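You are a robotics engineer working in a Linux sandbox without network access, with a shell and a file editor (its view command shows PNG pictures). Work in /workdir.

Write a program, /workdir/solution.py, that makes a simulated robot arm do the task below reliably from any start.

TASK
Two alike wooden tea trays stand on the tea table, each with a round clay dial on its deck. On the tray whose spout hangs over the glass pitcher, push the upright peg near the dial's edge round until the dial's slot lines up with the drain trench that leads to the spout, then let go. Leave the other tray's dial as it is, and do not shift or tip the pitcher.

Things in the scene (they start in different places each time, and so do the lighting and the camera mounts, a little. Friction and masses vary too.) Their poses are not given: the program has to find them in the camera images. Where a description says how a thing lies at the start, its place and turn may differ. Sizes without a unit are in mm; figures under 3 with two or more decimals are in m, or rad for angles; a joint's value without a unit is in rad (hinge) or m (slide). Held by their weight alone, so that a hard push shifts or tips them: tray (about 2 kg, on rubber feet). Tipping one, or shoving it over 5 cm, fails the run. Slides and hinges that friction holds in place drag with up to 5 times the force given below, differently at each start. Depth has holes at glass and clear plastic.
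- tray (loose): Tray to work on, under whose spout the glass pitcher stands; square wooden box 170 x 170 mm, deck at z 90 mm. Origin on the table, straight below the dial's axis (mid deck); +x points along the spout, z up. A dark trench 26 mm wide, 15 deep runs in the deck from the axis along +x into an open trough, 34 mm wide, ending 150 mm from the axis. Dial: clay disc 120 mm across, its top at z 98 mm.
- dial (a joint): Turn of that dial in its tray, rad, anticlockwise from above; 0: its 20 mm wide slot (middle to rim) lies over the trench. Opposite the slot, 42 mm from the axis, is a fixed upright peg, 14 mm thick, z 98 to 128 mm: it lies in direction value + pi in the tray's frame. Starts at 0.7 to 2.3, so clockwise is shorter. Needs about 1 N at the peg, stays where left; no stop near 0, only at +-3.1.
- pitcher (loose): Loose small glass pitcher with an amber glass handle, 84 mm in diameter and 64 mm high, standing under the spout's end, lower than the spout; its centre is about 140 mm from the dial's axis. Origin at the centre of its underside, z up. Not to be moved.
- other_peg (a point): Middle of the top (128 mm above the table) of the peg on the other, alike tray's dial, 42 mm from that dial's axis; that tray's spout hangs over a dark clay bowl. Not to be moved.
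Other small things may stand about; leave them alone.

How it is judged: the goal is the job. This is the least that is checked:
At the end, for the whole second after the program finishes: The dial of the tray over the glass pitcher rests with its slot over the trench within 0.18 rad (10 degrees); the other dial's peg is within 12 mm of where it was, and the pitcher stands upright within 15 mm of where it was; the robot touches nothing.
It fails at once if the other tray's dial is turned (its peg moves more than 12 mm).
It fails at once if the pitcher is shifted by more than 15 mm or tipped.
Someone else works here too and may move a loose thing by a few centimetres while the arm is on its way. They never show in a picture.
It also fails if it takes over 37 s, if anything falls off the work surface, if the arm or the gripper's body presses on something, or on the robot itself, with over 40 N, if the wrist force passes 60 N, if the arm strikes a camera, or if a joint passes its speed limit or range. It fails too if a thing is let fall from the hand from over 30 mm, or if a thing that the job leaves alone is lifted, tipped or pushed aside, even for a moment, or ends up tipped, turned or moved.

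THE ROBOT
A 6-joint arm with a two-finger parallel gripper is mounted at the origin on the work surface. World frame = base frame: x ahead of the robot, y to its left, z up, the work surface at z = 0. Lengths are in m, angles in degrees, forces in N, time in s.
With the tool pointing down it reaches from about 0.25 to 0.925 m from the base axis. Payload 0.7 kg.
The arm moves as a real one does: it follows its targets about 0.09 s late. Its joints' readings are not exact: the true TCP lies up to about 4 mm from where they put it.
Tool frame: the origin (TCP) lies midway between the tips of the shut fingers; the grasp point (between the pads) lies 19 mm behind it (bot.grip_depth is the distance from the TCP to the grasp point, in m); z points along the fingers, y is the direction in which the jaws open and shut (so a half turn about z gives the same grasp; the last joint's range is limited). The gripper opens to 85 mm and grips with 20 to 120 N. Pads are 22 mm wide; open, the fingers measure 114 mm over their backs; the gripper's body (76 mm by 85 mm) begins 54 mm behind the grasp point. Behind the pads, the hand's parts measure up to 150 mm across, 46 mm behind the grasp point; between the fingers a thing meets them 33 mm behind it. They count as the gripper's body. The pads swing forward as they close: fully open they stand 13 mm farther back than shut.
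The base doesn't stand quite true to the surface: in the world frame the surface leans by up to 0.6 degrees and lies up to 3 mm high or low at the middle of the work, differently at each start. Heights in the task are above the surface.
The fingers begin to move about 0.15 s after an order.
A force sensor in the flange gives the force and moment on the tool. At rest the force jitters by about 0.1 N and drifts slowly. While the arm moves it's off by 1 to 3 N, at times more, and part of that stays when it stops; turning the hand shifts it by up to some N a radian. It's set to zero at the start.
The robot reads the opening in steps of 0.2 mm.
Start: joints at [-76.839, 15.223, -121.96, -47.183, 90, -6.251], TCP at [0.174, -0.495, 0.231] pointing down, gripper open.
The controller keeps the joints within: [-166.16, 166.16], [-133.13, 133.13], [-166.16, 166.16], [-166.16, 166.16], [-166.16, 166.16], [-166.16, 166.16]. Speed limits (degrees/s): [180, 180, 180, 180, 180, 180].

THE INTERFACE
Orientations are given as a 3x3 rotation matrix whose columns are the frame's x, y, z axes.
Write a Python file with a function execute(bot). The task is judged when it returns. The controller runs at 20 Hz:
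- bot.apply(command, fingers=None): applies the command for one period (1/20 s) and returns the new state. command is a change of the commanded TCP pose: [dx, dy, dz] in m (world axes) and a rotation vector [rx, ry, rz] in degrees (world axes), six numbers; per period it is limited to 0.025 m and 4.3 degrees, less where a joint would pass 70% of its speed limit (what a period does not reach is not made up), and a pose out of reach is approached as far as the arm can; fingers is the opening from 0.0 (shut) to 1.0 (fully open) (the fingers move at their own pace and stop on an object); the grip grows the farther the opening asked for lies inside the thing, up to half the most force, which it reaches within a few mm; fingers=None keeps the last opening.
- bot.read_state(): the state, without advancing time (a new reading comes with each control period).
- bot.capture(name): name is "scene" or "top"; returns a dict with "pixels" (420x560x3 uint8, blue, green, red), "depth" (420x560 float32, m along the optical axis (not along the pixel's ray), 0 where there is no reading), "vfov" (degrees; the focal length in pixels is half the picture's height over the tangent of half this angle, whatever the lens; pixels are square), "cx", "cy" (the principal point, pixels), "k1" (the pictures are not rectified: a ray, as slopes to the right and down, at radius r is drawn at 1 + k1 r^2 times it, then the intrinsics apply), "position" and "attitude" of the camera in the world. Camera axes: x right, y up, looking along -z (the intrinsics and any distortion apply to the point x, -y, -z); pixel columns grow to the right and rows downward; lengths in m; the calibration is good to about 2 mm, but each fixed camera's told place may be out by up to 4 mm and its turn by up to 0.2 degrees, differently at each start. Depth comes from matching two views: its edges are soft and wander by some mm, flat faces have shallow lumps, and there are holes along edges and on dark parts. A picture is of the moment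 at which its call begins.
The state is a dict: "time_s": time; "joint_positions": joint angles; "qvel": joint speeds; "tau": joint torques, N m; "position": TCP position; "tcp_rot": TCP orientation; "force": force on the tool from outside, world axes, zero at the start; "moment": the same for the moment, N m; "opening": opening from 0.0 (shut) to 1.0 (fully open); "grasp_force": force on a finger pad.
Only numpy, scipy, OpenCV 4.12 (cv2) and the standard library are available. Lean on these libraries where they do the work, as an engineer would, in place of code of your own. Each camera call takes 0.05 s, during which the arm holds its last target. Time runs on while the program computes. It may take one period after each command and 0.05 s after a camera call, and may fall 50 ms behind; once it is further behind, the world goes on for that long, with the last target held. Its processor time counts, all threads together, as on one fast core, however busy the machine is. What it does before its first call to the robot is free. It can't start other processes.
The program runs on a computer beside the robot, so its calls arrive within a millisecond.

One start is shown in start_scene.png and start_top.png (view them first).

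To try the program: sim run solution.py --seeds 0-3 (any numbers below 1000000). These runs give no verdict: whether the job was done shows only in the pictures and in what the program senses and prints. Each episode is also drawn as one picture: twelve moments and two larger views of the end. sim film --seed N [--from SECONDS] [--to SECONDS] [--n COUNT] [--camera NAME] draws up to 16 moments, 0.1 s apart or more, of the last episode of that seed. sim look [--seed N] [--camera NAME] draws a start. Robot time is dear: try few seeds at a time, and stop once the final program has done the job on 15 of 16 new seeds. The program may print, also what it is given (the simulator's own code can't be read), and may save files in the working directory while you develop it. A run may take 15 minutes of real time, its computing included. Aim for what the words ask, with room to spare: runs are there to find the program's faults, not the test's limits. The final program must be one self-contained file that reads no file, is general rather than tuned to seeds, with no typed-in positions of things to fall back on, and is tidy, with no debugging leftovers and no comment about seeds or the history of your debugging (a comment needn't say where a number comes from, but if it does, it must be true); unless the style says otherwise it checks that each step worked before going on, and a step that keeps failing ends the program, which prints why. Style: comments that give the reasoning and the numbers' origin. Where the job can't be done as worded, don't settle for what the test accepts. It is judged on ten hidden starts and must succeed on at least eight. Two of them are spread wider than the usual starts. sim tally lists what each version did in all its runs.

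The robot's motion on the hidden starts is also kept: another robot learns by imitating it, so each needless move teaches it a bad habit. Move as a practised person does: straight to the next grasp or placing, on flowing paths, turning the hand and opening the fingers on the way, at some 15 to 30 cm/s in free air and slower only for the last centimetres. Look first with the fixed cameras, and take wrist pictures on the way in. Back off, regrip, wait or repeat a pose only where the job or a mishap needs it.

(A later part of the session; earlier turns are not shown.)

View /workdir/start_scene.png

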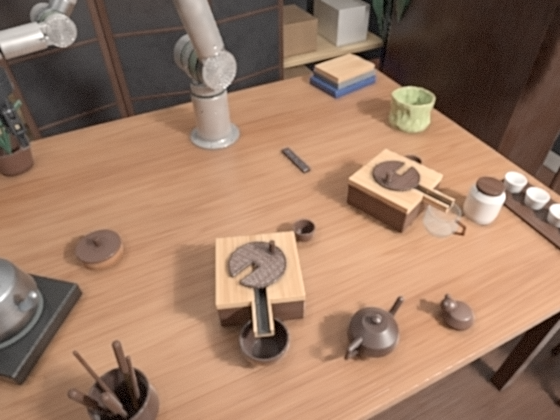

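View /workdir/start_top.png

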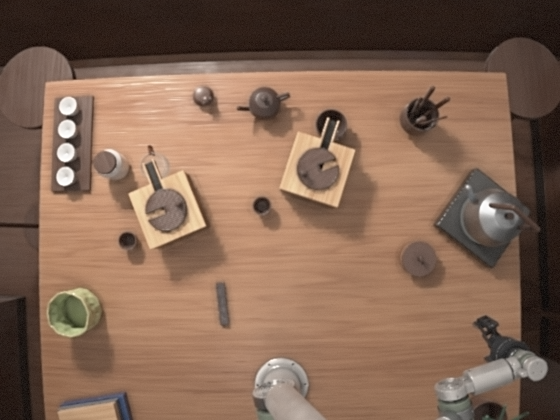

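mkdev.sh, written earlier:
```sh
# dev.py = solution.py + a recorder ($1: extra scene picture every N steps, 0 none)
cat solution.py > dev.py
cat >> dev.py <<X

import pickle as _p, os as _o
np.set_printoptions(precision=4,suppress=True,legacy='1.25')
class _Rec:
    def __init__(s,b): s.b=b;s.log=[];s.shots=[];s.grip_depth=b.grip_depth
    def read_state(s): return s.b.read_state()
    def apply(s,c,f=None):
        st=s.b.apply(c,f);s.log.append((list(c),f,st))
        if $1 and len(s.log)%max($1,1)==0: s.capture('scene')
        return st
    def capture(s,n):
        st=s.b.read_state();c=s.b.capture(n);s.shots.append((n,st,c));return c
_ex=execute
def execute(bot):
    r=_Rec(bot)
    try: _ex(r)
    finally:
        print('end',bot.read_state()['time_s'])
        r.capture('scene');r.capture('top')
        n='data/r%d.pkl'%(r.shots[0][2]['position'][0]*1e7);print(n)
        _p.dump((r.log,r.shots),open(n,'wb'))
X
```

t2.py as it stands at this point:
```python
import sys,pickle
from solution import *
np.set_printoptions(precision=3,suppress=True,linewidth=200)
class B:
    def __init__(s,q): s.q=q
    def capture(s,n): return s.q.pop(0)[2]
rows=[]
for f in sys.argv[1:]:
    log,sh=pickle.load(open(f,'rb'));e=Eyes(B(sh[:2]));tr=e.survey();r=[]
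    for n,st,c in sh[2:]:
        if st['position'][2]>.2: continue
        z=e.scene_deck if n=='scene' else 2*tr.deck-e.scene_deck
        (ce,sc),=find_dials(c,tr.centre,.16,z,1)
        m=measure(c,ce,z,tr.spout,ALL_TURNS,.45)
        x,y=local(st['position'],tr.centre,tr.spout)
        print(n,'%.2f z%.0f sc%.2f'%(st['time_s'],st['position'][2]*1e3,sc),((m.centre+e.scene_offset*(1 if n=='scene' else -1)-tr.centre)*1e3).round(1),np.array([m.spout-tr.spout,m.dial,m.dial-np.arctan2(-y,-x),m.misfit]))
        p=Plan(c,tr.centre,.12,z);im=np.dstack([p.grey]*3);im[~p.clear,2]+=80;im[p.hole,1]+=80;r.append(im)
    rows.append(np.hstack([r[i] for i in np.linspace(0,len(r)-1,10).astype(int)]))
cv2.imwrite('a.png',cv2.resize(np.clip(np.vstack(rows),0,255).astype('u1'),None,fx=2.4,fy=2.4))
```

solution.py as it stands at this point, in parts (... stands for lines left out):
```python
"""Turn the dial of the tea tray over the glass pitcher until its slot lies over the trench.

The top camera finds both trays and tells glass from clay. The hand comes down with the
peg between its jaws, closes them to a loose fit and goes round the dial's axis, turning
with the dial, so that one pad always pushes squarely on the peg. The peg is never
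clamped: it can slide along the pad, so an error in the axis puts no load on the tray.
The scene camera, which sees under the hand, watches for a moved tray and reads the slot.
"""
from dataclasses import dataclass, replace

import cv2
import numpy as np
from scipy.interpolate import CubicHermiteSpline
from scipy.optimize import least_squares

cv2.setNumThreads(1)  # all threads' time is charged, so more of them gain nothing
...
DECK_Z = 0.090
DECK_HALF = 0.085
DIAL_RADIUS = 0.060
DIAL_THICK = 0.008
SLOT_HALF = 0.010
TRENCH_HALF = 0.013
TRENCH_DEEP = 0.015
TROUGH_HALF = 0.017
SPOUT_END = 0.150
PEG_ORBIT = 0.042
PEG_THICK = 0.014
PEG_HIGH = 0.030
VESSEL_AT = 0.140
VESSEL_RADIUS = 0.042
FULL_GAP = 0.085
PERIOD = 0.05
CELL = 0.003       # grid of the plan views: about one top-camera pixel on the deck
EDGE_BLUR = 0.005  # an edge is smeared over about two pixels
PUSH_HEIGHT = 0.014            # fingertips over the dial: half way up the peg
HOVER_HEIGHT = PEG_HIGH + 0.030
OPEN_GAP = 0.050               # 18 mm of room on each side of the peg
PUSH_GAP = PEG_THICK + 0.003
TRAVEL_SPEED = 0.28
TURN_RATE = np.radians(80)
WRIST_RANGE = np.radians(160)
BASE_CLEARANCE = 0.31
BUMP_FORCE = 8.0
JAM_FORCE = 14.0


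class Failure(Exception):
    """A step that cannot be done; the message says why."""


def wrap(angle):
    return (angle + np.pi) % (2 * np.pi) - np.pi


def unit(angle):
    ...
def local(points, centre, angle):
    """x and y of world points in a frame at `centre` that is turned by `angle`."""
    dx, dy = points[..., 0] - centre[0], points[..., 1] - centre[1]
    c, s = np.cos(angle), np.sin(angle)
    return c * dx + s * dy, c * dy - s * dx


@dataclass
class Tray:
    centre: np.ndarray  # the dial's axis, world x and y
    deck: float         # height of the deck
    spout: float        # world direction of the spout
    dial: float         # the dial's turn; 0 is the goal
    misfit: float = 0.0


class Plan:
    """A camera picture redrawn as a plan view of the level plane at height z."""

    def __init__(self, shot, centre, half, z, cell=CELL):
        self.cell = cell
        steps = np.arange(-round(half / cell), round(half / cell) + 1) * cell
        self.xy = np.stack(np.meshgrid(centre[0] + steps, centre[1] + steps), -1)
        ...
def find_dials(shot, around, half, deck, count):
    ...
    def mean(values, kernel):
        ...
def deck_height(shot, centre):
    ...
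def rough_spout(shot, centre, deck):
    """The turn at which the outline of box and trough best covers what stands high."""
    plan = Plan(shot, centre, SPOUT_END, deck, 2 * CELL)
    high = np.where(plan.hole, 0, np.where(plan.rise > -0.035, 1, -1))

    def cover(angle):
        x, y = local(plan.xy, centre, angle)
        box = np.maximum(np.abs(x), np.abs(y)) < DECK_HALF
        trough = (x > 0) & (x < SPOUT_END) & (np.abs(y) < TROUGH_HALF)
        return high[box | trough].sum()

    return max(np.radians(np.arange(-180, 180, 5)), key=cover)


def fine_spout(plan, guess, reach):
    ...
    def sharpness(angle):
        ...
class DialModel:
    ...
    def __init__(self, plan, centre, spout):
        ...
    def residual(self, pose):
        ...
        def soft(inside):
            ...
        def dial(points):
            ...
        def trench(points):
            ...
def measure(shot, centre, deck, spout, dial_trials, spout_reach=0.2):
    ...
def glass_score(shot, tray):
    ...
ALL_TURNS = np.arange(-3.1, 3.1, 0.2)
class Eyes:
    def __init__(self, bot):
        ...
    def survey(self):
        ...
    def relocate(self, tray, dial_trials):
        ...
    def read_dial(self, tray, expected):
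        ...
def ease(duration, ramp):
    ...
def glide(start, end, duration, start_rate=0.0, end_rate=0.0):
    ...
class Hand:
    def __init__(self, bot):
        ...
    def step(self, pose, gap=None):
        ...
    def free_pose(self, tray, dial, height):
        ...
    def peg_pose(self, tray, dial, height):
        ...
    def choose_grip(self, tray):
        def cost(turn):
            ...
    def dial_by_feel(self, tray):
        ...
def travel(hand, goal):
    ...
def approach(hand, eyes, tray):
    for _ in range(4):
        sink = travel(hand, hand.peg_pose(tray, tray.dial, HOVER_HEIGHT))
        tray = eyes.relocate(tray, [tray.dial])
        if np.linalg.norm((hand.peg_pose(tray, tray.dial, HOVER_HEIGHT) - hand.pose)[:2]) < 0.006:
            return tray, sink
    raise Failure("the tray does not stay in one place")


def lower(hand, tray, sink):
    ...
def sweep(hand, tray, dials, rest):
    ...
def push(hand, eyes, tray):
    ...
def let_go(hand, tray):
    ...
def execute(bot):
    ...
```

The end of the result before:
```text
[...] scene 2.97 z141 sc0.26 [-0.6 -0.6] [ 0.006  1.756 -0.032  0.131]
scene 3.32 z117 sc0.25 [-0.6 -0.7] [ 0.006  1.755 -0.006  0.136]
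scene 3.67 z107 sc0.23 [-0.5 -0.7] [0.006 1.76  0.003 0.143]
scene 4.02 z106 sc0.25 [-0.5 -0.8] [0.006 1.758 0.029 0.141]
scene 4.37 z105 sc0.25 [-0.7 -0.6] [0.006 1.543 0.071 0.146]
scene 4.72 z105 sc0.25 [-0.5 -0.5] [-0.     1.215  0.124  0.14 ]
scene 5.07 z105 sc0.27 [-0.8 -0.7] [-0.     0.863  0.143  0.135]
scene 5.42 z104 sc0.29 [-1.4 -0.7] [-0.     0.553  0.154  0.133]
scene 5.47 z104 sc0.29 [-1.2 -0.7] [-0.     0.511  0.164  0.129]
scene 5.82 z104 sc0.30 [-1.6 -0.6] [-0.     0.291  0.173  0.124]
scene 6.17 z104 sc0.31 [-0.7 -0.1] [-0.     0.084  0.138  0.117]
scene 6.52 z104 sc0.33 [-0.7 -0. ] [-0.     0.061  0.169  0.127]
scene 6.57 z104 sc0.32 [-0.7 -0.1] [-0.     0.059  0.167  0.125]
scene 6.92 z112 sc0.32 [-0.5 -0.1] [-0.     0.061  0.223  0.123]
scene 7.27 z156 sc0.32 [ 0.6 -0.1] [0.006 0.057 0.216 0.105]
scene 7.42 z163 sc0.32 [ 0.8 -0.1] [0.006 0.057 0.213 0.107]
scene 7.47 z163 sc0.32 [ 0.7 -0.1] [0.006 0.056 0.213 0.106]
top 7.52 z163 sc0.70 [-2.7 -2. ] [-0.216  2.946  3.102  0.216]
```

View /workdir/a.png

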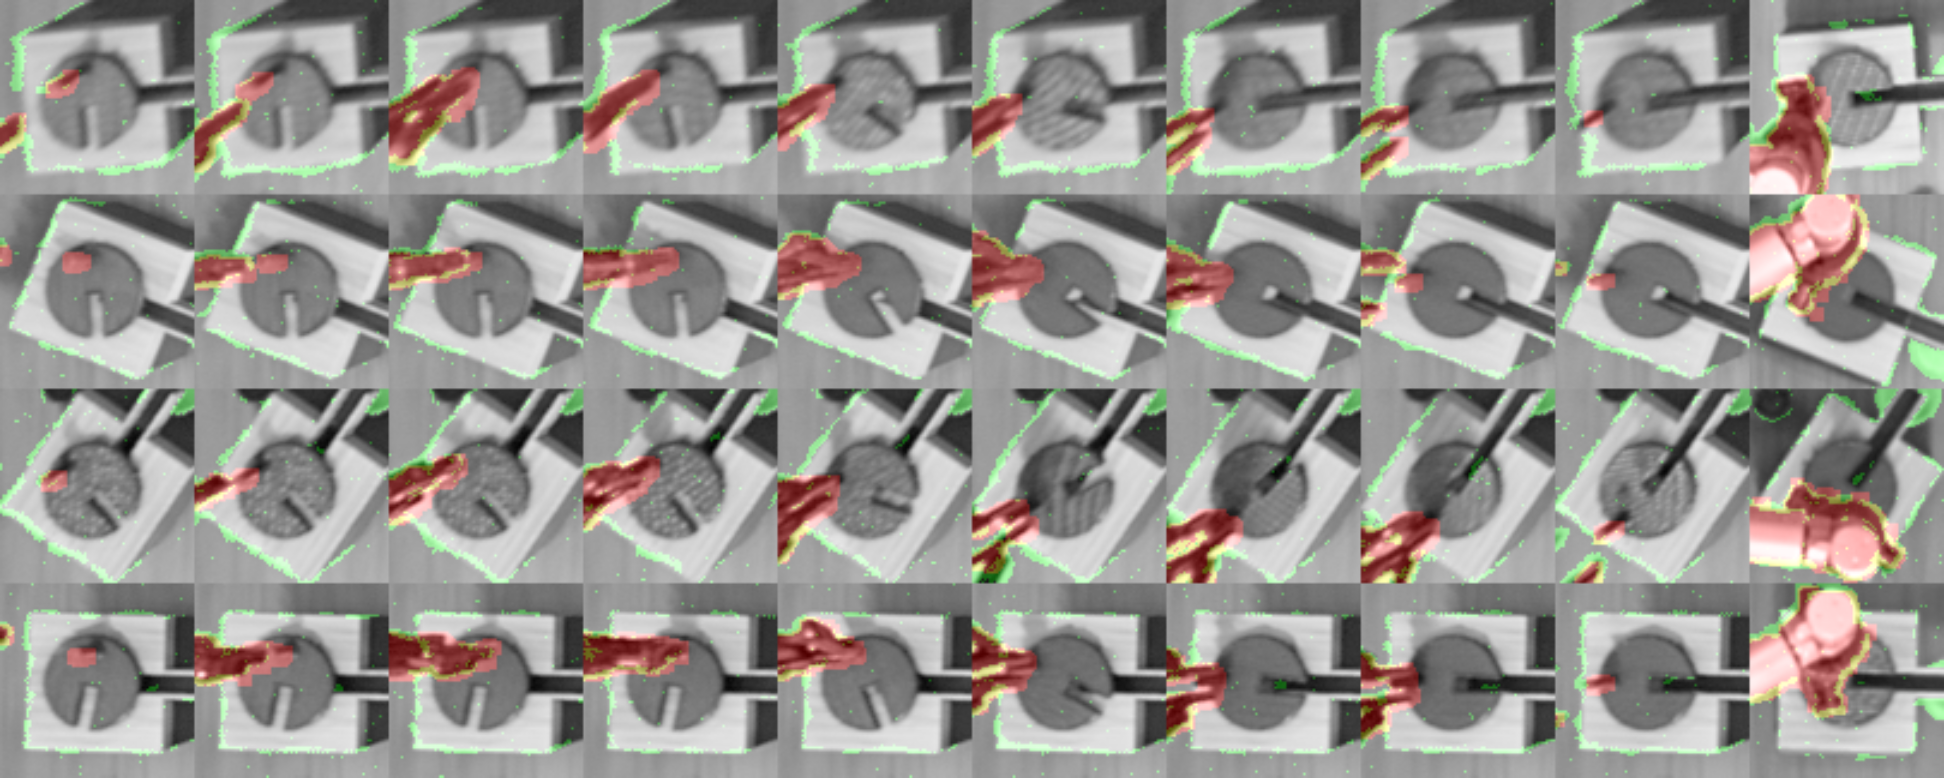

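```bash
cd /workdir; cat > t3.py <<'E'
import sys,pickle
from solution import *
np.set_printoptions(precision=1,suppress=True,linewidth=220)
class B:
    def __init__(s,q): s.q=q
    def capture(s,n): return s.q.pop(0)[2]
rows=[]
for f,ts in (('data/r4582075.pkl',(6.4,6.6,6.8,7.15,7.6)),('data/r4504186.pkl',(6.47,6.58,6.88,7.33))):
    log,sh=pickle.load(open(f,'rb'));e=Eyes(B(sh[:2]));tr=e.survey()
    for n,st,c in sh[2:]:
        if min(abs(st['time_s']-t) for t in ts)>.011: continue
        ce=tr.centre-e.scene_offset;p=Plan(c,ce,.09,e.scene_deck);m=DialModel(p,ce,tr.spout)
        A=np.arange(-.5,.91,.05);C=np.array([np.square(m.residual(np.r_[ce,a])).reshape(-1,2).sum(0) for a in A])
        print(st['time_s'],A[C.argmin(0)]*100,A[C.sum(1).argmin()]*100);print((C-C.min(0)).T)
        im=np.zeros(p.grey.shape+(2,));im[m.use]=m.residual(np.r_[ce,A[C.sum(1).argmin()]]).reshape(-1,2)
        rows.append(np.vstack([p.grey,p.yellow*3,128+im[...,0]*150,128+im[...,1]*150]))
cv2.imwrite('a.png',cv2.resize(np.clip(np.hstack(rows),0,255).astype('u1'),None,fx=3.5,fy=3.5))
E
python3 t3.py | grep -v survey
```

View /workdir/a.png

```text
6.4 [75. 65.] 69.99999999999997
[[55.2 57.6 59.7 61.8 64.2 67.  69.3 70.3 69.5 68.  66.2 63.5 60.3 57.7 55.1 51.5 47.2 42.9 38.6 34.1 28.9 22.5 14.7  6.4  0.5  0.   4.5 11.4 17.3]
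 [ 8.4  8.3  8.2  8.2  7.9  7.4  6.5  5.8  5.3  5.   4.9  5.3  6.3  7.3  7.6  7.4  6.8  5.9  4.8  3.5  2.3  1.2  0.4  0.   0.2  1.   2.4  4.2  6.3]]
6.6 [55. 50.] 49.99999999999998
[[52.1 53.5 54.7 56.2 58.  60.1 62.2 63.4 63.4 62.5 60.3 56.7 52.1 48.3 45.  40.6 34.4 26.3 16.6  6.9  0.4  0.   5.3 13.1 19.7 24.8 29.7 35.  39.7]
 [ 5.9  5.8  5.6  5.5  5.3  4.9  4.2  3.6  3.2  2.8  2.5  2.6  3.1  3.4  3.2  2.7  2.1  1.5  0.7  0.1  0.   0.6  1.8  3.5  5.5  7.5  9.3 10.8 12. ]]
6.8 [35. 15.] 34.999999999999986
[[58.8 59.3 59.7 60.4 61.3 62.3 62.9 62.4 60.3 57.6 54.2 49.5 42.7 34.3 24.7 13.9  4.6  0.   1.8  8.6 16.6 23.  28.4 34.1 39.9 44.6 47.6 49.  49.6]
 [ 5.7  5.6  5.5  5.4  5.3  4.7  3.8  3.1  2.4  1.7  0.9  0.4  0.1  0.   0.1  0.3  0.6  1.1  2.   3.5  5.5  7.7  9.8 11.4 12.7 13.6 14.2 14.5 14.8]]
7.15 [10. -0.] 9.999999999999986
[[21.3 21.3 20.8 20.2 19.6 19.  17.8 15.7 12.7  9.5  5.9  2.   0.   1.   3.3  5.7  8.  10.3 12.7 14.8 16.1 16.6 16.4 16.  15.4 14.9 14.2 13.7 13.3]
 [ 6.6  6.4  6.2  5.9  5.4  4.3  3.   1.8  0.9  0.3  0.   0.3  1.3  2.8  4.4  5.9  7.4  9.  10.5 11.8 12.7 13.4 13.8 14.  14.2 14.2 14.2 14.2 14.3]]
7.6 [ -0. -15.] -5.00000000000001
[[25.8 24.7 23.  20.8 18.3 15.3 11.6  7.3  3.1  0.5  0.   2.4  7.8 13.2 17.1 19.6 21.5 22.8 23.4 23.4 23.  22.6 22.2 21.9 21.7 21.7 21.6 21.6 21.6]
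 [ 1.9  1.9  1.8  1.8  1.5  0.9  0.3  0.   0.1  0.6  1.3  2.5  4.2  5.8  6.9  7.6  7.9  8.   8.   7.9  7.8  7.8  7.7  7.6  7.6  7.5  7.4  7.3  7.3]]
6.475 [60. 60.] 59.999999999999964
[[30.4 30.5 30.8 31.2 31.8 32.9 34.6 36.3 36.7 36.  35.2 34.7 35.  35.7 35.7 34.1 29.9 23.7 17.  10.4  4.2  0.2  0.   4.3 11.  17.3 21.8 24.6 26.1]
 [33.7 33.5 33.3 33.  32.6 31.9 30.9 29.5 27.5 25.3 23.7 22.9 22.6 22.6 22.7 21.9 19.7 16.1 11.6  7.   2.8  0.1  0.   2.7  7.6 13.4 18.8 23.1 26.1]]
6.575 [45. 45.] 44.99999999999997
[[25.3 25.1 24.9 24.9 25.  25.4 26.  26.5 25.9 24.4 22.9 21.9 21.3 19.7 15.8  9.9  4.1  0.8  0.   0.   1.3  4.5  8.9 13.4 16.8 18.6 19.5 19.8 19.9]
 [25.1 24.9 24.7 24.6 24.3 23.7 22.7 21.3 19.3 17.  15.4 14.5 13.8 12.6 11.   8.6  5.7  3.   1.   0.   0.6  3.   6.7 10.9 14.6 17.3 19.1 20.1 20.6]]
6.875 [30. 15.] 24.99999999999998
[[30.1 30.2 30.3 30.6 31.  31.2 31.1 30.3 27.7 23.5 18.2 13.   9.1  6.1  3.5  1.2  0.   1.   3.9  8.1 12.6 16.3 19.1 20.8 21.7 22.  22.  21.9 22. ]
 [15.3 15.2 15.1 14.8 14.4 13.7 12.7 11.1  8.6  5.8  3.5  1.7  0.4  0.   0.8  2.2  3.7  5.   5.9  6.9  7.8  8.4  8.8  9.1  9.2  9.2  9.2  9.1  9. ]]
7.325 [10. 15.] 14.999999999999991
[[31.3 31.7 31.9 32.1 32.2 32.1 31.1 28.2 22.3 14.4  6.6  1.5  0.   0.2  0.7  2.2  4.8  8.7 13.1 17.  19.7 21.3 22.2 22.8 23.  22.9 22.8 22.7 22.6]
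 [15.1 15.4 15.6 15.7 15.7 15.3 14.4 12.8 10.   6.9  4.   1.7  0.2  0.   0.9  2.2  3.6  4.7  5.7  6.5  7.2  7.6  7.8  7.9  7.9  7.8  7.8  7.8  7.7]]
```

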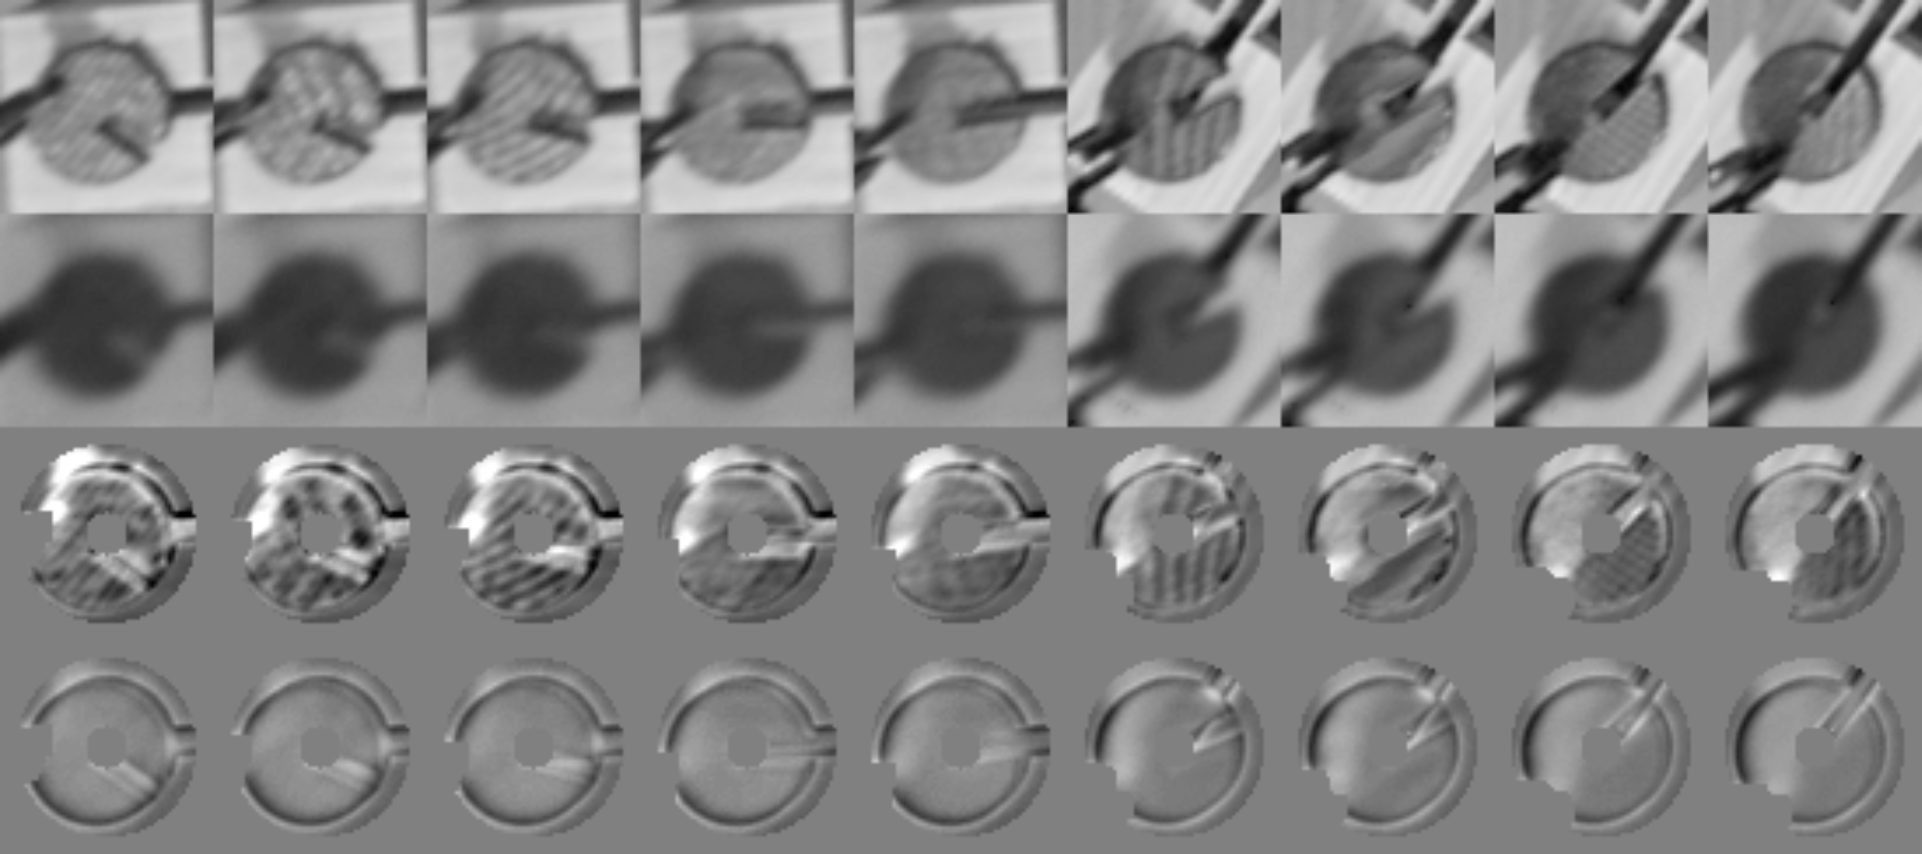

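```bash
cd /workdir; cat > solution.py <<'E'
"""Turn the dial of the tea tray over the glass pitcher until its slot lies over the trench.

The top camera finds both trays and tells glass from clay. The hand comes down with the
peg between its jaws, closes them to a loose fit and goes round the dial's axis, turning
with the dial, so that one pad always pushes squarely on the peg. The peg is not clamped
but can slide along the pad, so an error in the axis puts little load on the tray.
The scene camera, which sees under the hand, watches for a moved tray and reads the slot.

Lengths are in m, angles in rad, forces in N and times in s.
"""
from dataclasses import dataclass, replace

import cv2
import numpy as np
from scipy.interpolate import CubicHermiteSpline
from scipy.optimize import least_squares, minimize_scalar

cv2.setNumThreads(1)  # the time of all threads is charged, so more of them gain nothing

# From the task description.
DECK_Z = 0.090
DECK_HALF = 0.085
DIAL_RADIUS = 0.060
DIAL_THICK = 0.008
SLOT_HALF = 0.010
TRENCH_HALF = 0.013
TRENCH_DEEP = 0.015
TROUGH_HALF = 0.017
SPOUT_END = 0.150
PEG_ORBIT = 0.042
PEG_THICK = 0.014
PEG_HIGH = 0.030
VESSEL_AT = 0.140
VESSEL_RADIUS = 0.042
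FULL_GAP = 0.085
PERIOD = 0.05
ARM_LAG = 0.09

# Seeing.
CELL = 0.003           # grid of the plan views: about one top-camera pixel on the deck
EDGE_WIDTH = 0.0075    # an edge is smeared over two or three pixels
MIN_DIAL_SCORE = 0.12  # measured: dials score over 0.2, other things under 0.1
MIN_GLASS_SCORE = 1.1  # measured: the pitcher scores about 1.9, the bowl under 0.7
ALL_TURNS = np.arange(-3.1, 3.1, 0.15)  # the dial's range, in under half a slot's width

# Moving. Heights are those of the fingertips over the dial.
PUSH_HEIGHT = 0.015              # half way up the peg: most room for a height error
HOVER_HEIGHT = PEG_HIGH + 0.030  # clears either tray's peg
OPEN_GAP = 0.050                 # 18 mm of room on each side of the peg
PUSH_GAP = PEG_THICK + 0.003     # holds the peg both ways without clamping it
TRAVEL_SPEED = 0.28
SINK_SPEED = 0.08
TURN_RATE = np.radians(80)       # the controller allows 4.3 degrees a period, 86 a second
WRIST_RANGE = np.radians(158)    # of 166; the model of the wrist's angle is good to about 5
BASE_CLEARANCE = 0.31            # the reach begins at 0.25

# Checking.
AIM_TOLERANCE = 0.006  # a shift that can be made up while sinking the last centimetres
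BUMP_FORCE = 8.0       # well over the sensor's error of 1 to 3 N in motion
JAM_FORCE = 14.0       # up to 5 N of drag, as much again of pad friction, and sensor error
SIGHT_AT = 0.35        # turn left to go at which the slot still shows light wood
TRIM_OVER = 0.07       # an error worth a nudge while the peg is still between the jaws
DONE_WITHIN = 0.11     # 0.18 is allowed; the rest is room for an error of the reading
TRIES = 3


class Failure(Exception):
    """A step that cannot be done; the message says why."""


@dataclass
class Tray:
    centre: np.ndarray  # the dial's axis, world x and y
    deck: float         # world height of the deck
    spout: float        # world direction of the spout
    dial: float = 0.0   # the dial's turn; 0 is the goal


def unit(angle):
    return np.array([np.cos(angle), np.sin(angle)])


def local(points, centre, angle):
    """x and y of world points in a frame at `centre` that is turned by `angle`."""
    dx, dy = points[..., 0] - centre[0], points[..., 1] - centre[1]
    c, s = np.cos(angle), np.sin(angle)
    return c * dx + s * dy, c * dy - s * dx


def ticks(half, cell):
    count = round(half / cell)
    return np.arange(-count, count + 1) * cell


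# ---------------------------------------------------------------- seeing

class Plan:
    """A camera picture redrawn as a plan view of the level plane at height z."""

    def __init__(self, shot, centre, half, z, cell=CELL):
        steps = ticks(half, cell)
        self.xy = np.stack(np.meshgrid(centre[0] + steps, centre[1] + steps), -1)
        eye = shot["position"]
        ray = np.dstack([self.xy, np.full(self.xy.shape[:2], z)]) - eye
        cam = ray @ shot["attitude"]
        axial = -cam[..., 2]
        right, down = cam[..., 0] / axial, -cam[..., 1] / axial
        focal = shot["depth"].shape[0] / 2 / np.tan(np.radians(shot["vfov"]) / 2)
        scale = focal * (1 + shot["k1"] * (right ** 2 + down ** 2))
        u = (shot["cx"] + scale * right).astype(np.float32)
        v = (shot["cy"] + scale * down).astype(np.float32)

        colour = cv2.remap(shot["pixels"], u, v, cv2.INTER_LINEAR).astype(np.float32)
        self.grey = cv2.cvtColor(colour, cv2.COLOR_BGR2GRAY)
        # Wood is yellow and clay is not, even where the clay glints as bright as wood.
        self.yellow = (colour[..., 1] + colour[..., 2]) / 2 - colour[..., 0]

        depth = cv2.remap(shot["depth"], u, v, cv2.INTER_NEAREST)
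        self.hole = depth == 0
        # Height over the plane of whatever each cell's ray really hit.
        self.rise = np.where(self.hole, np.nan, eye[2] + ray[..., 2] * depth / axial - z)
        # A cell's ray crosses the level h above the plane at xy + h * slant.
        self.slant = ray[..., :2] / ray[..., 2:]
        # What stands well over the dial is the hand or a peg, and hides the deck.
        # Specks are dropped, and the rest is grown because depth edges are soft.
        tall = (self.rise > DIAL_THICK + 0.014).astype(np.uint8)
        tall = cv2.morphologyEx(tall, cv2.MORPH_OPEN, np.ones((2, 2)))
        self.clear = cv2.dilate(tall, np.ones((5, 5))) == 0


def find_dials(shot, around, half, deck, count):
    """Rough centres of up to `count` dark discs that are ringed by light wood at deck height."""
    cell = 2 * CELL
    plan = Plan(shot, around, half, deck + DIAL_THICK / 2, cell)
    radius = np.hypot(*np.meshgrid(ticks(DECK_HALF, cell), ticks(DECK_HALF, cell)))
    disc = (radius < DIAL_RADIUS - CELL).astype(np.float32)
    ring = ((radius > DIAL_RADIUS + CELL) & (radius < DECK_HALF - CELL)).astype(np.float32)
    clear = plan.clear.astype(np.float32)

    def mean(values, kernel):
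        total = cv2.filter2D(values * clear, -1, kernel, borderType=cv2.BORDER_CONSTANT)
        weight = cv2.filter2D(clear, -1, kernel, borderType=cv2.BORDER_CONSTANT)
        return total / np.maximum(weight, 1), weight / kernel.sum()

    woody = plan.grey + 2 * plan.yellow
    inner, inner_seen = mean(woody, disc)
    outer, outer_seen = mean(woody, ring)
    level, _ = mean((np.abs(plan.rise) < 0.025).astype(np.float32), disc + ring)
    contrast = (outer - inner) / (np.abs(outer) + np.abs(inner) + 10)
    # A candidate must be mostly at deck height, and a third of it must be in sight.
    score = contrast * np.clip(2 * level - 1, 0, 1) * (np.minimum(inner_seen, outer_seen) > 1 / 3)
    centres = []
    while len(centres) < count and score.max() > MIN_DIAL_SCORE:
        best = plan.xy[np.unravel_index(score.argmax(), score.shape)]
        centres.append(best)
        score[np.linalg.norm(plan.xy - best, axis=-1) < 1.5 * DECK_HALF] = 0
    return centres


def deck_height(shot, centre):
    plan = Plan(shot, centre, DECK_HALF, DECK_Z)
    radius = np.linalg.norm(plan.xy - centre, axis=-1)
    rise = plan.rise - DIAL_THICK * (radius < DIAL_RADIUS)
    return DECK_Z + np.nanmedian(rise[radius < DECK_HALF - 0.01])


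def rough_spout(shot, centre, deck):
    """The turn at which the outline of box and trough best covers what stands high."""
    plan = Plan(shot, centre, SPOUT_END, deck, 2 * CELL)
    # The cut lies between the trough's floor and the rim of the bowl.
    high = np.where(plan.hole, 0, np.where(plan.rise > -0.035, 1, -1))

    def cover(angle):
        x, y = local(plan.xy, centre, angle)
        box = np.maximum(np.abs(x), np.abs(y)) < DECK_HALF
        trough = (x > 0) & (x < SPOUT_END) & (np.abs(y) < TROUGH_HALF)
        return high[box | trough].sum()

    return max(np.radians(np.arange(-180, 180, 5)), key=cover)


def fine_spout(plan, guess, reach):
    """The turn within `reach` of `guess` that sets the box's four edges along the grid."""
    size = len(plan.grey)
    offset = np.abs(np.arange(size) - size // 2) * CELL
    along, across = offset < DECK_HALF - 0.01, np.abs(offset - DECK_HALF) < 0.012
    slope = np.dstack([cv2.Sobel(plan.grey, -1, dx, 1 - dx) * plan.clear for dx in (1, 0)])

    def sharpness(angle):
        turn = cv2.getRotationMatrix2D((size // 2, size // 2), np.degrees(angle), 1)
        turned = cv2.warpAffine(slope, turn, (size, size))
        ends = turned[along].sum(0)[across] @ unit(angle)
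        sides = turned[:, along].sum(1)[across] @ unit(angle + np.pi / 2)
        return ends @ ends + sides @ sides

    guess = max(guess + ticks(reach, 0.04), key=sharpness)
    return max(guess + ticks(0.03, 0.006), key=sharpness)


def glass_score(shot, tray):
    """0 to 2: the vessel under the spout gives no depth (1) and is as light as the table (1)."""
    centre = tray.centre + VESSEL_AT * unit(tray.spout)
    plan = Plan(shot, centre, 2 * VESSEL_RADIUS, tray.deck - 0.04)
    x, y = local(plan.xy, centre, tray.spout)
    radius = np.hypot(x, y)
    beside_trough = (np.abs(y) > TROUGH_HALF + 0.005) | (x > SPOUT_END - VESSEL_AT + 0.005)
    vessel = beside_trough & (radius < VESSEL_RADIUS - 0.004)
    table = (radius > VESSEL_RADIUS + 0.015) & (x > -0.02)
    return plan.hole[vessel].mean() + min(1, np.median(plan.grey[vessel]) / np.median(plan.grey[table]))


class DialModel:
    """Draws dial, slot and trench as a camera would see them, to match a plan view.

    The walls of slot and trench are drawn too: in the slanting view they fill half of
    these gaps. The shade of each kind of face is solved for, so any lighting will do.
    """

    def __init__(self, plan, centre, spout):
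        radius = np.linalg.norm(plan.xy - centre, axis=-1)
        # The hub, where slot and trench always overlap, tells nothing about the turn.
        use = plan.clear & (radius > 0.018) & (radius < DECK_HALF - 0.008)
        self.spout = spout
        self.on_deck = plan.xy[use]
        self.on_dial = self.on_deck + DIAL_THICK * plan.slant[use]
        self.on_floor = self.on_deck - TRENCH_DEEP * plan.slant[use]
        self.place = (self.on_deck - centre) / DIAL_RADIUS
        # Both channels are scaled to about the contrast between clay and wood.
        seen = np.column_stack([plan.grey[use], plan.yellow[use]])
        clay, wood = np.percentile(seen, [30, 85], axis=0)
        self.seen = seen / np.maximum(wood - clay, 0.3 * np.abs(wood) + 1)
        # Likely shades, in the order of the faces in residual(); they hold a face that
        # is barely in sight to a sensible value.
        clay, wood = np.percentile(self.seen, [30, 85], axis=0)
        self.likely = np.vstack([clay, 0.7 * clay, wood, 0.85 * wood, 0.6 * wood, 0.4 * clay, np.zeros((4, 2))])

    def residual(self, centre, dial):
        def soft(inside):
            t = np.clip(inside / EDGE_WIDTH + 0.5, 0, 1)
            return t * t * (3 - 2 * t)

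        def disc_and_clay(points):
            x, y = local(points, centre, self.spout + dial)
            disc = soft(DIAL_RADIUS - np.sqrt(x * x + y * y))
            return disc, disc * soft(np.maximum(np.abs(y) - SLOT_HALF, -x))

        def trench(points):
            x, y = local(points, centre, self.spout)
            return soft(np.minimum(TRENCH_HALF - np.abs(y), x))

        _, top = disc_and_clay(self.on_dial)
        disc, foot = disc_and_clay(self.on_deck)
        past_dial = 1 - np.maximum(top, foot)
        mouth = trench(self.on_deck)
        floor = np.minimum(mouth, trench(self.on_floor))
        deck = past_dial * (1 - mouth)
        faces = np.column_stack([
            top, 1 - past_dial - top,                         # the dial's top and walls
            deck * (1 - disc), deck * disc,                   # the deck, outside and in the slot
            past_dial * (mouth - floor), past_dial * floor,   # the trench's walls and floor
            top[:, None] * self.place, deck[:, None] * self.place])  # shading across both
        pull = 10  # a likely shade counts as much as this many cells
        shades = np.linalg.solve(faces.T @ faces + pull * np.eye(faces.shape[1]),
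                                 faces.T @ self.seen + pull * self.likely)
        return (faces @ shades - self.seen).ravel()

    def fit_centre(self, centre, dial):
        return least_squares(self.residual, centre, args=(dial,), method="lm",
                             x_scale=0.001, ftol=1e-3, max_nfev=20).x

    def fit_dial(self, centre, trials):
        def cost(dial):
            return np.square(self.residual(centre, dial)).sum()

        best, step = min(trials, key=cost), trials[1] - trials[0]
        return minimize_scalar(cost, bounds=(best - step, best + step), options={"xatol": 0.01}).x


def measure(shot, rough, spout_reach, dial_trials=None):
    """The tray in one picture, from a rough pose. Without trials the dial's turn is kept."""
    plan = Plan(shot, rough.centre, 1.5 * DECK_HALF, rough.deck)
    spout = fine_spout(plan, rough.spout, spout_reach)
    model = DialModel(plan, rough.centre, spout)
    centre, dial = model.fit_centre(rough.centre, rough.dial), rough.dial
    if dial_trials is not None:
        dial = model.fit_dial(centre, dial_trials)
        centre = model.fit_centre(centre, dial)
    return Tray(centre, rough.deck, spout, dial)


class Eyes:
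    """Finds the tray to work on with both cameras, then follows it with the scene camera."""

    def __init__(self, bot):
        self.bot = bot
        self.in_scene = None  # the tray where the scene camera alone puts it
        self.offset = None    # from there to the best estimate

    def survey(self):
        top, scene = self.bot.capture("top"), self.bot.capture("scene")
        trays = []
        for centre in find_dials(top, top["position"][:2], 0.65, DECK_Z, 2):
            deck = deck_height(top, centre)
            trays.append(Tray(centre, deck, rough_spout(top, centre, deck)))
        rough = max(trays, key=lambda tray: glass_score(top, tray), default=None)
        if rough is None or glass_score(top, rough) < MIN_GLASS_SCORE:
            raise Failure("no tray with the glass pitcher under its spout is in sight")
        in_top = measure(top, rough, 0.16, ALL_TURNS)
        self.in_scene = measure(scene, replace(in_top, deck=deck_height(scene, in_top.centre)), 0.04)
        # Each camera's told place is out by some mm of its own, so the two are averaged.
        centre = (in_top.centre + self.in_scene.centre) / 2
        self.offset = centre - self.in_scene.centre
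        return replace(in_top, centre=centre, deck=(in_top.deck + self.in_scene.deck) / 2)

    def relocate(self, tray, dial_trials=None):
        """The tray anew; it may have been shifted by some cm and turned a little."""
        for _ in range(TRIES):
            shot = self.bot.capture("scene")
            for centre in find_dials(shot, self.in_scene.centre, DECK_HALF + 0.05, self.in_scene.deck, 1):
                rough = replace(tray, centre=centre, deck=self.in_scene.deck)
                self.in_scene = measure(shot, rough, 0.48, dial_trials)
                return replace(self.in_scene, centre=self.in_scene.centre + self.offset, deck=tray.deck)
        raise Failure("the tray is no longer in sight")

    def read_dial(self, expected):
        """The dial's turn during the push. The axis is held fixed: the hand's shadow would draw it off."""
        tray = self.in_scene
        plan = Plan(self.bot.capture("scene"), tray.centre, DECK_HALF, tray.deck)
        return DialModel(plan, tray.centre, tray.spout).fit_dial(tray.centre, expected + ticks(0.6, 0.1))


# ---------------------------------------------------------------- moving

def periods(duration):
    return max(2, int(np.ceil(duration / PERIOD)))


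def ease(duration, ramp):
    """Progress from 0 to 1, a value per period. The speed rises and falls smoothly over
    the share `ramp` of the time at each end, so its mean is 1 - ramp of its peak."""
    count = periods(duration)
    t = (np.arange(count) + 0.5) / count
    speed = np.sin(np.pi / 2 * np.minimum(1, np.minimum(t, 1 - t) / ramp)) ** 2
    return np.cumsum(speed) / speed.sum()


def glide(start, end, duration, start_rate, end_rate):
    """A cubic from start to end with the given rates, a value per period."""
    count = periods(duration)
    curve = CubicHermiteSpline([0, count * PERIOD], [start, end], [start_rate, end_rate])
    return curve(np.arange(1, count + 1) * PERIOD)


class Hand:
    """The hand, always pointing down. A pose is x, y, z and the heading of the tool's x axis."""

    def __init__(self, bot):
        self.bot = bot
        state = bot.read_state()
        x, y, z = state["position"]
        heading = np.arctan2(state["tcp_rot"][1, 0], state["tcp_rot"][0, 0])
        self.pose = np.array([x, y, z, heading])  # as last commanded
        # Pointing down, the last joint stands at about: wrist_zero + bearing of the TCP - heading.
        self.wrist_zero = np.radians(state["joint_positions"][5]) - np.arctan2(y, x) + heading
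        self.half_turns = 0

    def force(self):
        return self.bot.read_state()["force"]

    def step(self, pose, gap):
        change = pose - self.pose
        self.pose = pose
        self.bot.apply([*change[:3], 0, 0, np.degrees(change[3])], gap / FULL_GAP)

    def square_heading(self, tray, dial):
        """The heading at which the jaws open along the peg's way."""
        return tray.spout + dial + np.pi * self.half_turns

    def at_peg(self, tray, dial, height):
        """The pose astride the peg at this turn of the dial, as square as the wrist allows."""
        x, y = tray.centre - PEG_ORBIT * unit(tray.spout + dial)
        middle = self.wrist_zero + np.arctan2(y, x)
        heading = np.clip(self.square_heading(tray, dial), middle - WRIST_RANGE, middle + WRIST_RANGE)
        return np.array([x, y, tray.deck + DIAL_THICK + height, heading])

    def choose_half_turn(self, tray):
        """Take the nearest way round that leaves the wrist room for the whole push."""
        def cost(half_turns):
            self.half_turns = half_turns
            first, last = (self.at_peg(tray, dial, 0)[3] for dial in (tray.dial, 0))
            skew = max(abs(first - self.square_heading(tray, tray.dial)), abs(last - self.square_heading(tray, 0)))
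            # Up to 12 degrees of skew of the pad are accepted to save a half turn.
            return 15 * skew + abs(first - self.pose[3])

        self.half_turns = min(range(-2, 3), key=cost)


def travel(hand, goal):
    """One sweep to above the peg, setting wrist and jaws on the way.

    A sweep that comes from higher up ends still sinking; that speed is returned.
    """
    start, change = hand.pose, goal - hand.pose
    ramp, turn_ramp = 0.25, 0.15
    duration = max(0.5, np.linalg.norm(change[:2]) / TRAVEL_SPEED / (1 - ramp),
                   abs(change[3]) / TURN_RATE / (1 - turn_ramp))
    share = ease(duration, ramp)
    xy = start[:2] + np.outer(share, change[:2])
    # The line is bowed outward only if it would pass too near the base.
    radius = np.linalg.norm(xy, axis=1)
    nearest = radius.argmin()
    bow = max(0, min(BASE_CLEARANCE, radius[0], radius[-1]) - radius[nearest])
    xy += np.outer(4 * share * (1 - share), bow * xy[nearest] / radius[nearest])
    sink = SINK_SPEED if change[2] < -0.02 else 0.0
    z = glide(start[2], goal[2], duration, 0, -sink)
    heading = start[3] + change[3] * ease(duration, turn_ramp)
    for pose in np.column_stack([xy, z, heading]):
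        hand.step(pose, OPEN_GAP)
    return sink


def approach(hand, eyes, tray):
    """Go above the peg and look again there, as someone may have moved the tray meanwhile."""
    for _ in range(TRIES + 1):
        sink = travel(hand, hand.at_peg(tray, tray.dial, HOVER_HEIGHT))
        tray = eyes.relocate(tray)
        miss = hand.at_peg(tray, tray.dial, HOVER_HEIGHT) - hand.pose
        if np.linalg.norm(miss[:2]) < AIM_TOLERANCE:
            return tray, sink
    raise Failure("the tray does not stay in one place")


def lower(hand, tray, sink):
    """Sink astride the peg and close the jaws to a loose fit. False if a finger bumps."""
    goal, unloaded = hand.at_peg(tray, tray.dial, PUSH_HEIGHT), hand.force()
    for pose in glide(hand.pose, goal, 0.75, [0, 0, -sink, 0], np.zeros(4)):
        # The fingers answer 0.15 s late, by when their tips are well below the peg's top.
        hand.step(pose, PUSH_GAP if pose[2] < goal[2] + 0.006 else OPEN_GAP)
        if (hand.force() - unloaded)[2] > BUMP_FORCE:
            return False
    return True


def push(hand, eyes, tray):
    """Take the peg round to the goal. False if it jams or does not come along."""
    unloaded = hand.force()

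    def sweep(dials):
        for dial in dials:
            hand.step(hand.at_peg(tray, dial, PUSH_HEIGHT), PUSH_GAP)
            if np.linalg.norm(hand.force() - unloaded) > JAM_FORCE:
                return False
        return True

    # The dial trails the command by the play in the jaws, the yield of the arm and the
    # error of the cameras. One look during the push shows the sum, and the rest of the
    # arc is fitted to it. The look waits until the play has been taken up.
    ramp = 0.3
    dials = tray.dial * (1 - ease(abs(tray.dial) / TURN_RATE / (1 - ramp) + 0.3, ramp))
    look = np.argmax(np.abs(dials) < min(SIGHT_AT, abs(tray.dial) / 2))
    if not sweep(dials[:look + 1]):
        return False
    rate = (dials[look] - dials[look - 1]) / PERIOD
    trailing = eyes.read_dial(dials[look]) + rate * ARM_LAG - dials[look]
    if abs(trailing) > 0.45:  # 19 mm at the peg: more than those errors can add up to
        return False
    end, sense = -trailing, np.sign(rate)
    rest = glide(dials[look], end, np.clip(2 * abs((end - dials[look]) / rate), 0.3, 1.2), rate, 0)
    settle = periods(ARM_LAG)

    for _ in range(TRIES):
        if not sweep(np.r_[rest, [end] * settle]):
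            return False
        error = eyes.read_dial(0)
        if abs(error) < TRIM_OVER:
            break
        # To turn back, the other pad must first cross the play.
        play = (PUSH_GAP - PEG_THICK) / PEG_ORBIT if error * sense > 0 else 0
        sense = -np.sign(error)
        change = sense * (abs(error) + play)
        rest, end = end + change * ease(0.25 + abs(change), 0.5), end + change
    return True


def let_go(hand, tray):
    """Open the jaws and rise straight up, clear of the peg."""
    start = hand.pose
    rise = np.array([0, 0, tray.deck + DIAL_THICK + HOVER_HEIGHT - start[2], 0])
    hand.step(start, OPEN_GAP)  # a head start for the fingers, which answer later than the arm
    for share in ease(0.6, 0.5):
        hand.step(start + share * rise, OPEN_GAP)


def turn_dial(bot):
    eyes, hand = Eyes(bot), Hand(bot)
    tray = eyes.survey()
    for _ in range(TRIES):
        hand.choose_half_turn(tray)
        tray, sink = approach(hand, eyes, tray)
        if not lower(hand, tray, sink):
            trouble = "a finger bumped on the way down"
        elif not push(hand, eyes, tray):
            trouble = "the peg jammed or did not come along"
        else:
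            trouble = "the push ended off the mark"
        let_go(hand, tray)
        tray = eyes.relocate(tray, ALL_TURNS)
        if abs(tray.dial) < DONE_WITHIN:
            return tray.dial
        print(f"The dial stands at {tray.dial:+.2f} rad: {trouble}.")
    raise Failure(f"the slot is not over the trench after {TRIES} tries")


def execute(bot):
    try:
        print(f"Done: the slot lies over the trench, off by {turn_dial(bot):+.3f} rad.")
    except Failure as failure:
        print(f"Stopped: {failure}.")
E
python3 - <<'E'
s=open('mkdev.sh').read()
s=s.replace("_ex=execute","""def _tr(n):
    f=getattr(Eyes,n)
    def g(s,*a):
        t=s.bot.read_state()['time_s'];r=f(s,*a);print(n,'%.2f+%.2f'%(t,s.bot.read_state()['time_s']-t),a[0] if n=='read_dial' else '',r if n=='read_dial' else np.r_[r.centre,r.deck,r.spout,r.dial]);return r
    setattr(Eyes,n,g)
for _n in('survey','relocate','read_dial'):_tr(_n)
_ex=execute""")
open('mkdev.sh','w').write(s)
s=open('t2.py').read()
s=s.replace("z=e.scene_deck if n=='scene' else 2*tr.deck-e.scene_deck","z=e.in_scene.deck\n        if n=='top':continue")
s=s.replace("(ce,sc),=","sc=0;ce,=").replace("measure(c,ce,z,tr.spout,ALL_TURNS,.45)","measure(c,replace(tr,centre=ce,deck=z),.48,ALL_TURNS)").replace("scene_offset","offset").replace("m.misfit","rd-np.arctan2(-y,-x)")
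s=s.replace("        x,y=local","        e.bot.q=[(n,st,c)];rd=e.read_dial(m.dial)\n        x,y=local")
open('t2.py','w').write(s)
E
python3 t2.py data/r4582075.pkl data/r4504186.pkl; sh mkdev.sh 6; sim run dev.py --seeds 4-11
```

```text
scene 3.90 z184 sc0.00 [-0.1 -0.2] [-0.006  1.597  0.037  0.038]
scene 4.05 z177 sc0.00 [-0.3 -0.2] [-0.006  1.59  -0.02  -0.014]
scene 4.30 z161 sc0.00 [-0.3 -0.1] [-0.006  1.59  -0.009 -0.005]
scene 4.65 z136 sc0.00 [-0.4 -0.1] [-0.006  1.589  0.008  0.016]
scene 5.00 z123 sc0.00 [-0.9 -0.2] [-0.006  1.579  0.024  0.041]
scene 5.35 z122 sc0.00 [-1.1 -0.1] [-0.006  1.619  0.105  0.129]
scene 5.70 z121 sc0.00 [-0.8  0.1] [-0.006  1.453  0.179  0.179]
scene 6.05 z121 sc0.00 [-1.5  0. ] [-0.006  1.071  0.146  0.16 ]
scene 6.40 z120 sc0.00 [-1.  -0.4] [0.    0.711 0.126 0.129]
scene 6.60 z120 sc0.00 [-1.1 -0.3] [-0.006  0.514  0.096  0.093]
scene 6.80 z120 sc0.00 [-0.8 -0.3] [-0.006  0.352  0.085  0.071]
scene 7.15 z121 sc0.00 [ 0.2 -0.5] [-0.006  0.095  0.035  0.025]
scene 7.50 z122 sc0.00 [ 0.9 -0.9] [-0.006 -0.004  0.057  0.041]
scene 7.60 z122 sc0.00 [ 0.7 -0.6] [-0.006 -0.034  0.037  0.03 ]
scene 7.90 z125 sc0.00 [ 1.  -0.6] [-0.006 -0.034  0.051  0.046]
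scene 8.25 z166 sc0.00 [ 0.3 -0.3] [-0.006 -0.041  0.059  0.057]
scene 8.45 z177 sc0.00 [ 0.3 -0.5] [-0.006 -0.033  0.06   0.051]
scene 8.50 z178 sc0.00 [ 0.4 -0.4] [-0.006 -0.039  0.052  0.047]
scene 3.27 z189 sc0.00 [-0.1  0. ] [ 0.006  1.811 -0.074 -0.075]
scene 3.62 z170 sc0.00 [-0.1 -0.2] [ 0.012  1.808 -0.026 -0.022]
scene 3.73 z164 sc0.00 [-0.2 -0. ] [ 0.006  1.811 -0.049 -0.048]
scene 4.03 z145 sc0.00 [-0.4 -0.3] [ 0.012  1.801 -0.063 -0.054]
scene 4.38 z122 sc0.00 [-0.7 -0.2] [ 0.006  1.802 -0.033 -0.027]
scene 4.72 z112 sc0.00 [-0.7  0.2] [0.006 1.892 0.072 0.088]
scene 5.08 z112 sc0.00 [-0.9 -0. ] [0.012 1.88  0.102 0.131]
scene 5.42 z110 sc0.00 [-0.2 -0. ] [0.006 1.739 0.19  0.177]
scene 5.78 z109 sc0.00 [-0.2 -0. ] [0.006 1.319 0.125 0.124]
scene 6.12 z109 sc0.00 [ 0.6 -0.2] [0.006 0.923 0.072 0.068]
scene 6.47 z110 sc0.00 [ 1.4 -0.4] [0.006 0.539 0.009 0.028]
scene 6.58 z110 sc0.00 [ 2.2 -0.6] [ 0.006  0.331 -0.107 -0.027]
scene 6.88 z110 sc0.00 [ 3.3 -1.3] [ 0.006  0.165 -0.066  0.023]
scene 7.22 z110 sc0.00 [ 3.3 -1.3] [ 0.006  0.062 -0.05  -0.003]
scene 7.33 z110 sc0.00 [ 3.6 -1.4] [ 0.006  0.058 -0.051 -0.004]
scene 7.62 z112 sc0.00 [ 2.6 -0.9] [ 0.006  0.067 -0.019  0.017]
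scene 7.97 z156 sc0.00 [ 1.1 -0.1] [0.006 0.081 0.054 0.082]
scene 8.18 z167 sc0.00 [ 1. -0.] [0.006 0.085 0.06  0.088]
scene 8.22 z167 sc0.00 [ 1.3 -0.3] [0.006 0.085 0.061 0.093]
seed 4: ran (8.4 s)
  peaks (forces smoothed over 0.04 s; joint_speed as a share of its limit): {'wrist_N': 6.38, 'joint_speed': 0.37}
  printed:
    survey 0.00+0.10  [ 0.4508 -0.1967  0.0964  0.1405  1.4971]
    relocate 2.25+0.05  [ 0.451  -0.1966  0.0964  0.1285  1.4971]
    read_dial 4.70+0.05 0.31502185220912493 0.4333483758747693
    read_dial 5.55+0.05 0 0.076393202250021
    read_dial 6.10+0.05 0 0.038965735106014525
    relocate 6.95+0.05  [ 0.4517 -0.197   0.0964  0.1285  0.0516]
    Done: the slot lies over the trench, off by +0.052 rad.
    end 7.0
    data/r4510399.pkl
seed 5: ran (8.55 s)
  peaks (forces smoothed over 0.04 s; joint_speed as a share of its limit): {'wrist_N': 8.12, 'joint_speed': 0.36}
  printed:
    survey 0.00+0.10  [ 0.6245 -0.2518  0.0851  0.0873  1.4841]
    relocate 2.80+0.05  [ 0.6245 -0.2518  0.0851  0.0933  1.4841]
    read_dial 5.25+0.05 0.3122942661703645 0.5216424988718913
    read_dial 6.30+0.05 0 0.062493172603208816
    relocate 7.10+0.05  [ 0.6242 -0.2521  0.0851  0.0933  0.0653]
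    Done: the slot lies over the trench, off by +0.065 rad.
    end 7.15
    data/r4521073.pkl
seed 6: ran (9.9 s, 0.1 s of it while the program computed)
  peaks (forces smoothed over 0.04 s; joint_speed as a share of its limit): {'wrist_N': 9.97, 'joint_speed': 0.36}
  printed:
    survey 0.00+0.20  [ 0.4371  0.247   0.0964 -0.0473  1.0393]
    relocate 4.40+0.05  [ 0.4373  0.2471  0.0964 -0.0473  1.0393]
    read_dial 6.35+0.05 0.30755162755763416 0.5802628683258263
    read_dial 7.65+0.05 0 -0.007027343466684717
    relocate 8.45+0.05  [ 0.4376  0.2469  0.0964 -0.0473  0.0355]
    Done: the slot lies over the trench, off by +0.036 rad.
    end 8.5
    data/r4888520.pkl
seed 7: ran (9.1 s)
  peaks (forces smoothed over 0.04 s; joint_speed as a share of its limit): {'wrist_N': 5.02, 'joint_speed': 0.39}
  printed:
    survey 0.00+0.10  [ 0.5655 -0.1803  0.0885  0.      1.9957]
    relocate 2.80+0.05  [ 0.5657 -0.1803  0.0885  0.      1.9957]
    read_dial 5.80+0.05 0.3024438095452069 0.5296537986024122
    read_dial 6.85+0.05 0 0.0465070806313743
    relocate 7.65+0.05  [ 0.5664 -0.1802  0.0885  0.      0.0387]
    Done: the slot lies over the trench, off by +0.039 rad.
    end 7.7
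    data/r4344406.pkl
seed 8: ran (10.15 s, 0.05 s of it while the program computed)
  peaks (forces smoothed over 0.04 s; joint_speed as a share of its limit): {'wrist_N': 3.49, 'joint_speed': 0.39}
  printed:
    survey 0.00+0.15  [0.5171 0.1853 0.0878 0.1465 1.6397]
    relocate 4.20+0.05  [0.5169 0.1855 0.0878 0.1465 1.6397]
    read_dial 6.85+0.05 0.29304652508020734 0.5279652774644431
    read_dial 7.85+0.05 0 -0.0027136375670126812
    relocate 8.70+0.05  [0.517  0.186  0.0878 0.1465 0.0146]
    Done: the slot lies over the trench, off by +0.015 rad.
    end 8.75
    data/r4782791.pkl
seed 9: ran (8.56 s, 0.11 s of it while the program computed)
  peaks (forces smoothed over 0.04 s; joint_speed as a share of its limit): {'wrist_N': 3.74, 'joint_speed': 0.39}
  printed:
    survey 0.00+0.21  [ 0.492  -0.1975  0.0908 -0.0873  1.8504]
    relocate 2.51+0.05  [ 0.4915 -0.1976  0.0908 -0.0813  1.8504]
    read_dial 5.31+0.05 0.32483060467448627 0.5212328551447412
    read_dial 6.31+0.05 0 0.023606797749978974
    relocate 7.11+0.05  [ 0.4932 -0.1979  0.0908 -0.0813  0.0217]
    Done: the slot lies over the trench, off by +0.022 rad.
    end 7.1583
    data/r4595080.pkl
seed 10: ran (10.68 s, 0.08 s of it while the program computed)
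  peaks (forces smoothed over 0.04 s; joint_speed as a share of its limit): {'wrist_N': 6.06, 'joint_speed': 0.4}
  printed:
    survey 0.00+0.18  [ 0.5692  0.2125  0.094  -0.6049  1.9169]
    relocate 4.48+0.05  [ 0.5694  0.2125  0.094  -0.6049  1.9169]
    read_dial 7.38+0.05 0.3049724950074834 0.5230506669388206
    read_dial 8.43+0.05 0 0.005932481509475129
    relocate 9.23+0.05  [ 0.5694  0.2126  0.094  -0.6049  0.0146]
    Done: the slot lies over the trench, off by +0.015 rad.
    end 9.2833
    data/r4872086.pkl
seed 11: ran (10.15 s)
  peaks (forces smoothed over 0.04 s; joint_speed as a share of its limit): {'wrist_N': 7.12, 'joint_speed': 0.39}
  printed:
    survey 0.00+0.10  [ 0.3516  0.3042  0.0818 -0.2325  1.5249]
    relocate 4.40+0.05  [ 0.3518  0.3045  0.0818 -0.2385  1.5249]
    read_dial 6.90+0.05 0.30383118189218805 0.4938311686291271
    read_dial 7.90+0.05 0 0.020273464066500244
    relocate 8.70+0.05  [ 0.3526  0.3019  0.0818 -0.2325  0.0471]
    Done: the slot lies over the trench, off by +0.047 rad.
    end 8.75
    data/r4450548.pkl
seed 4 drawn, picture: /workdir/pics/film_18_4.png
seed 5 drawn, picture: /workdir/pics/film_18_5.png
seed 6 drawn, picture: /workdir/pics/film_18_6.png
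seed 7 drawn, picture: /workdir/pics/film_18_7.png
seed 8 drawn, picture: /workdir/pics/film_18_8.png
seed 9 drawn, picture: /workdir/pics/film_18_9.png
seed 10 drawn, picture: /workdir/pics/film_18_10.png
seed 11 drawn, picture: /workdir/pics/film_18_11.png
8 run
```

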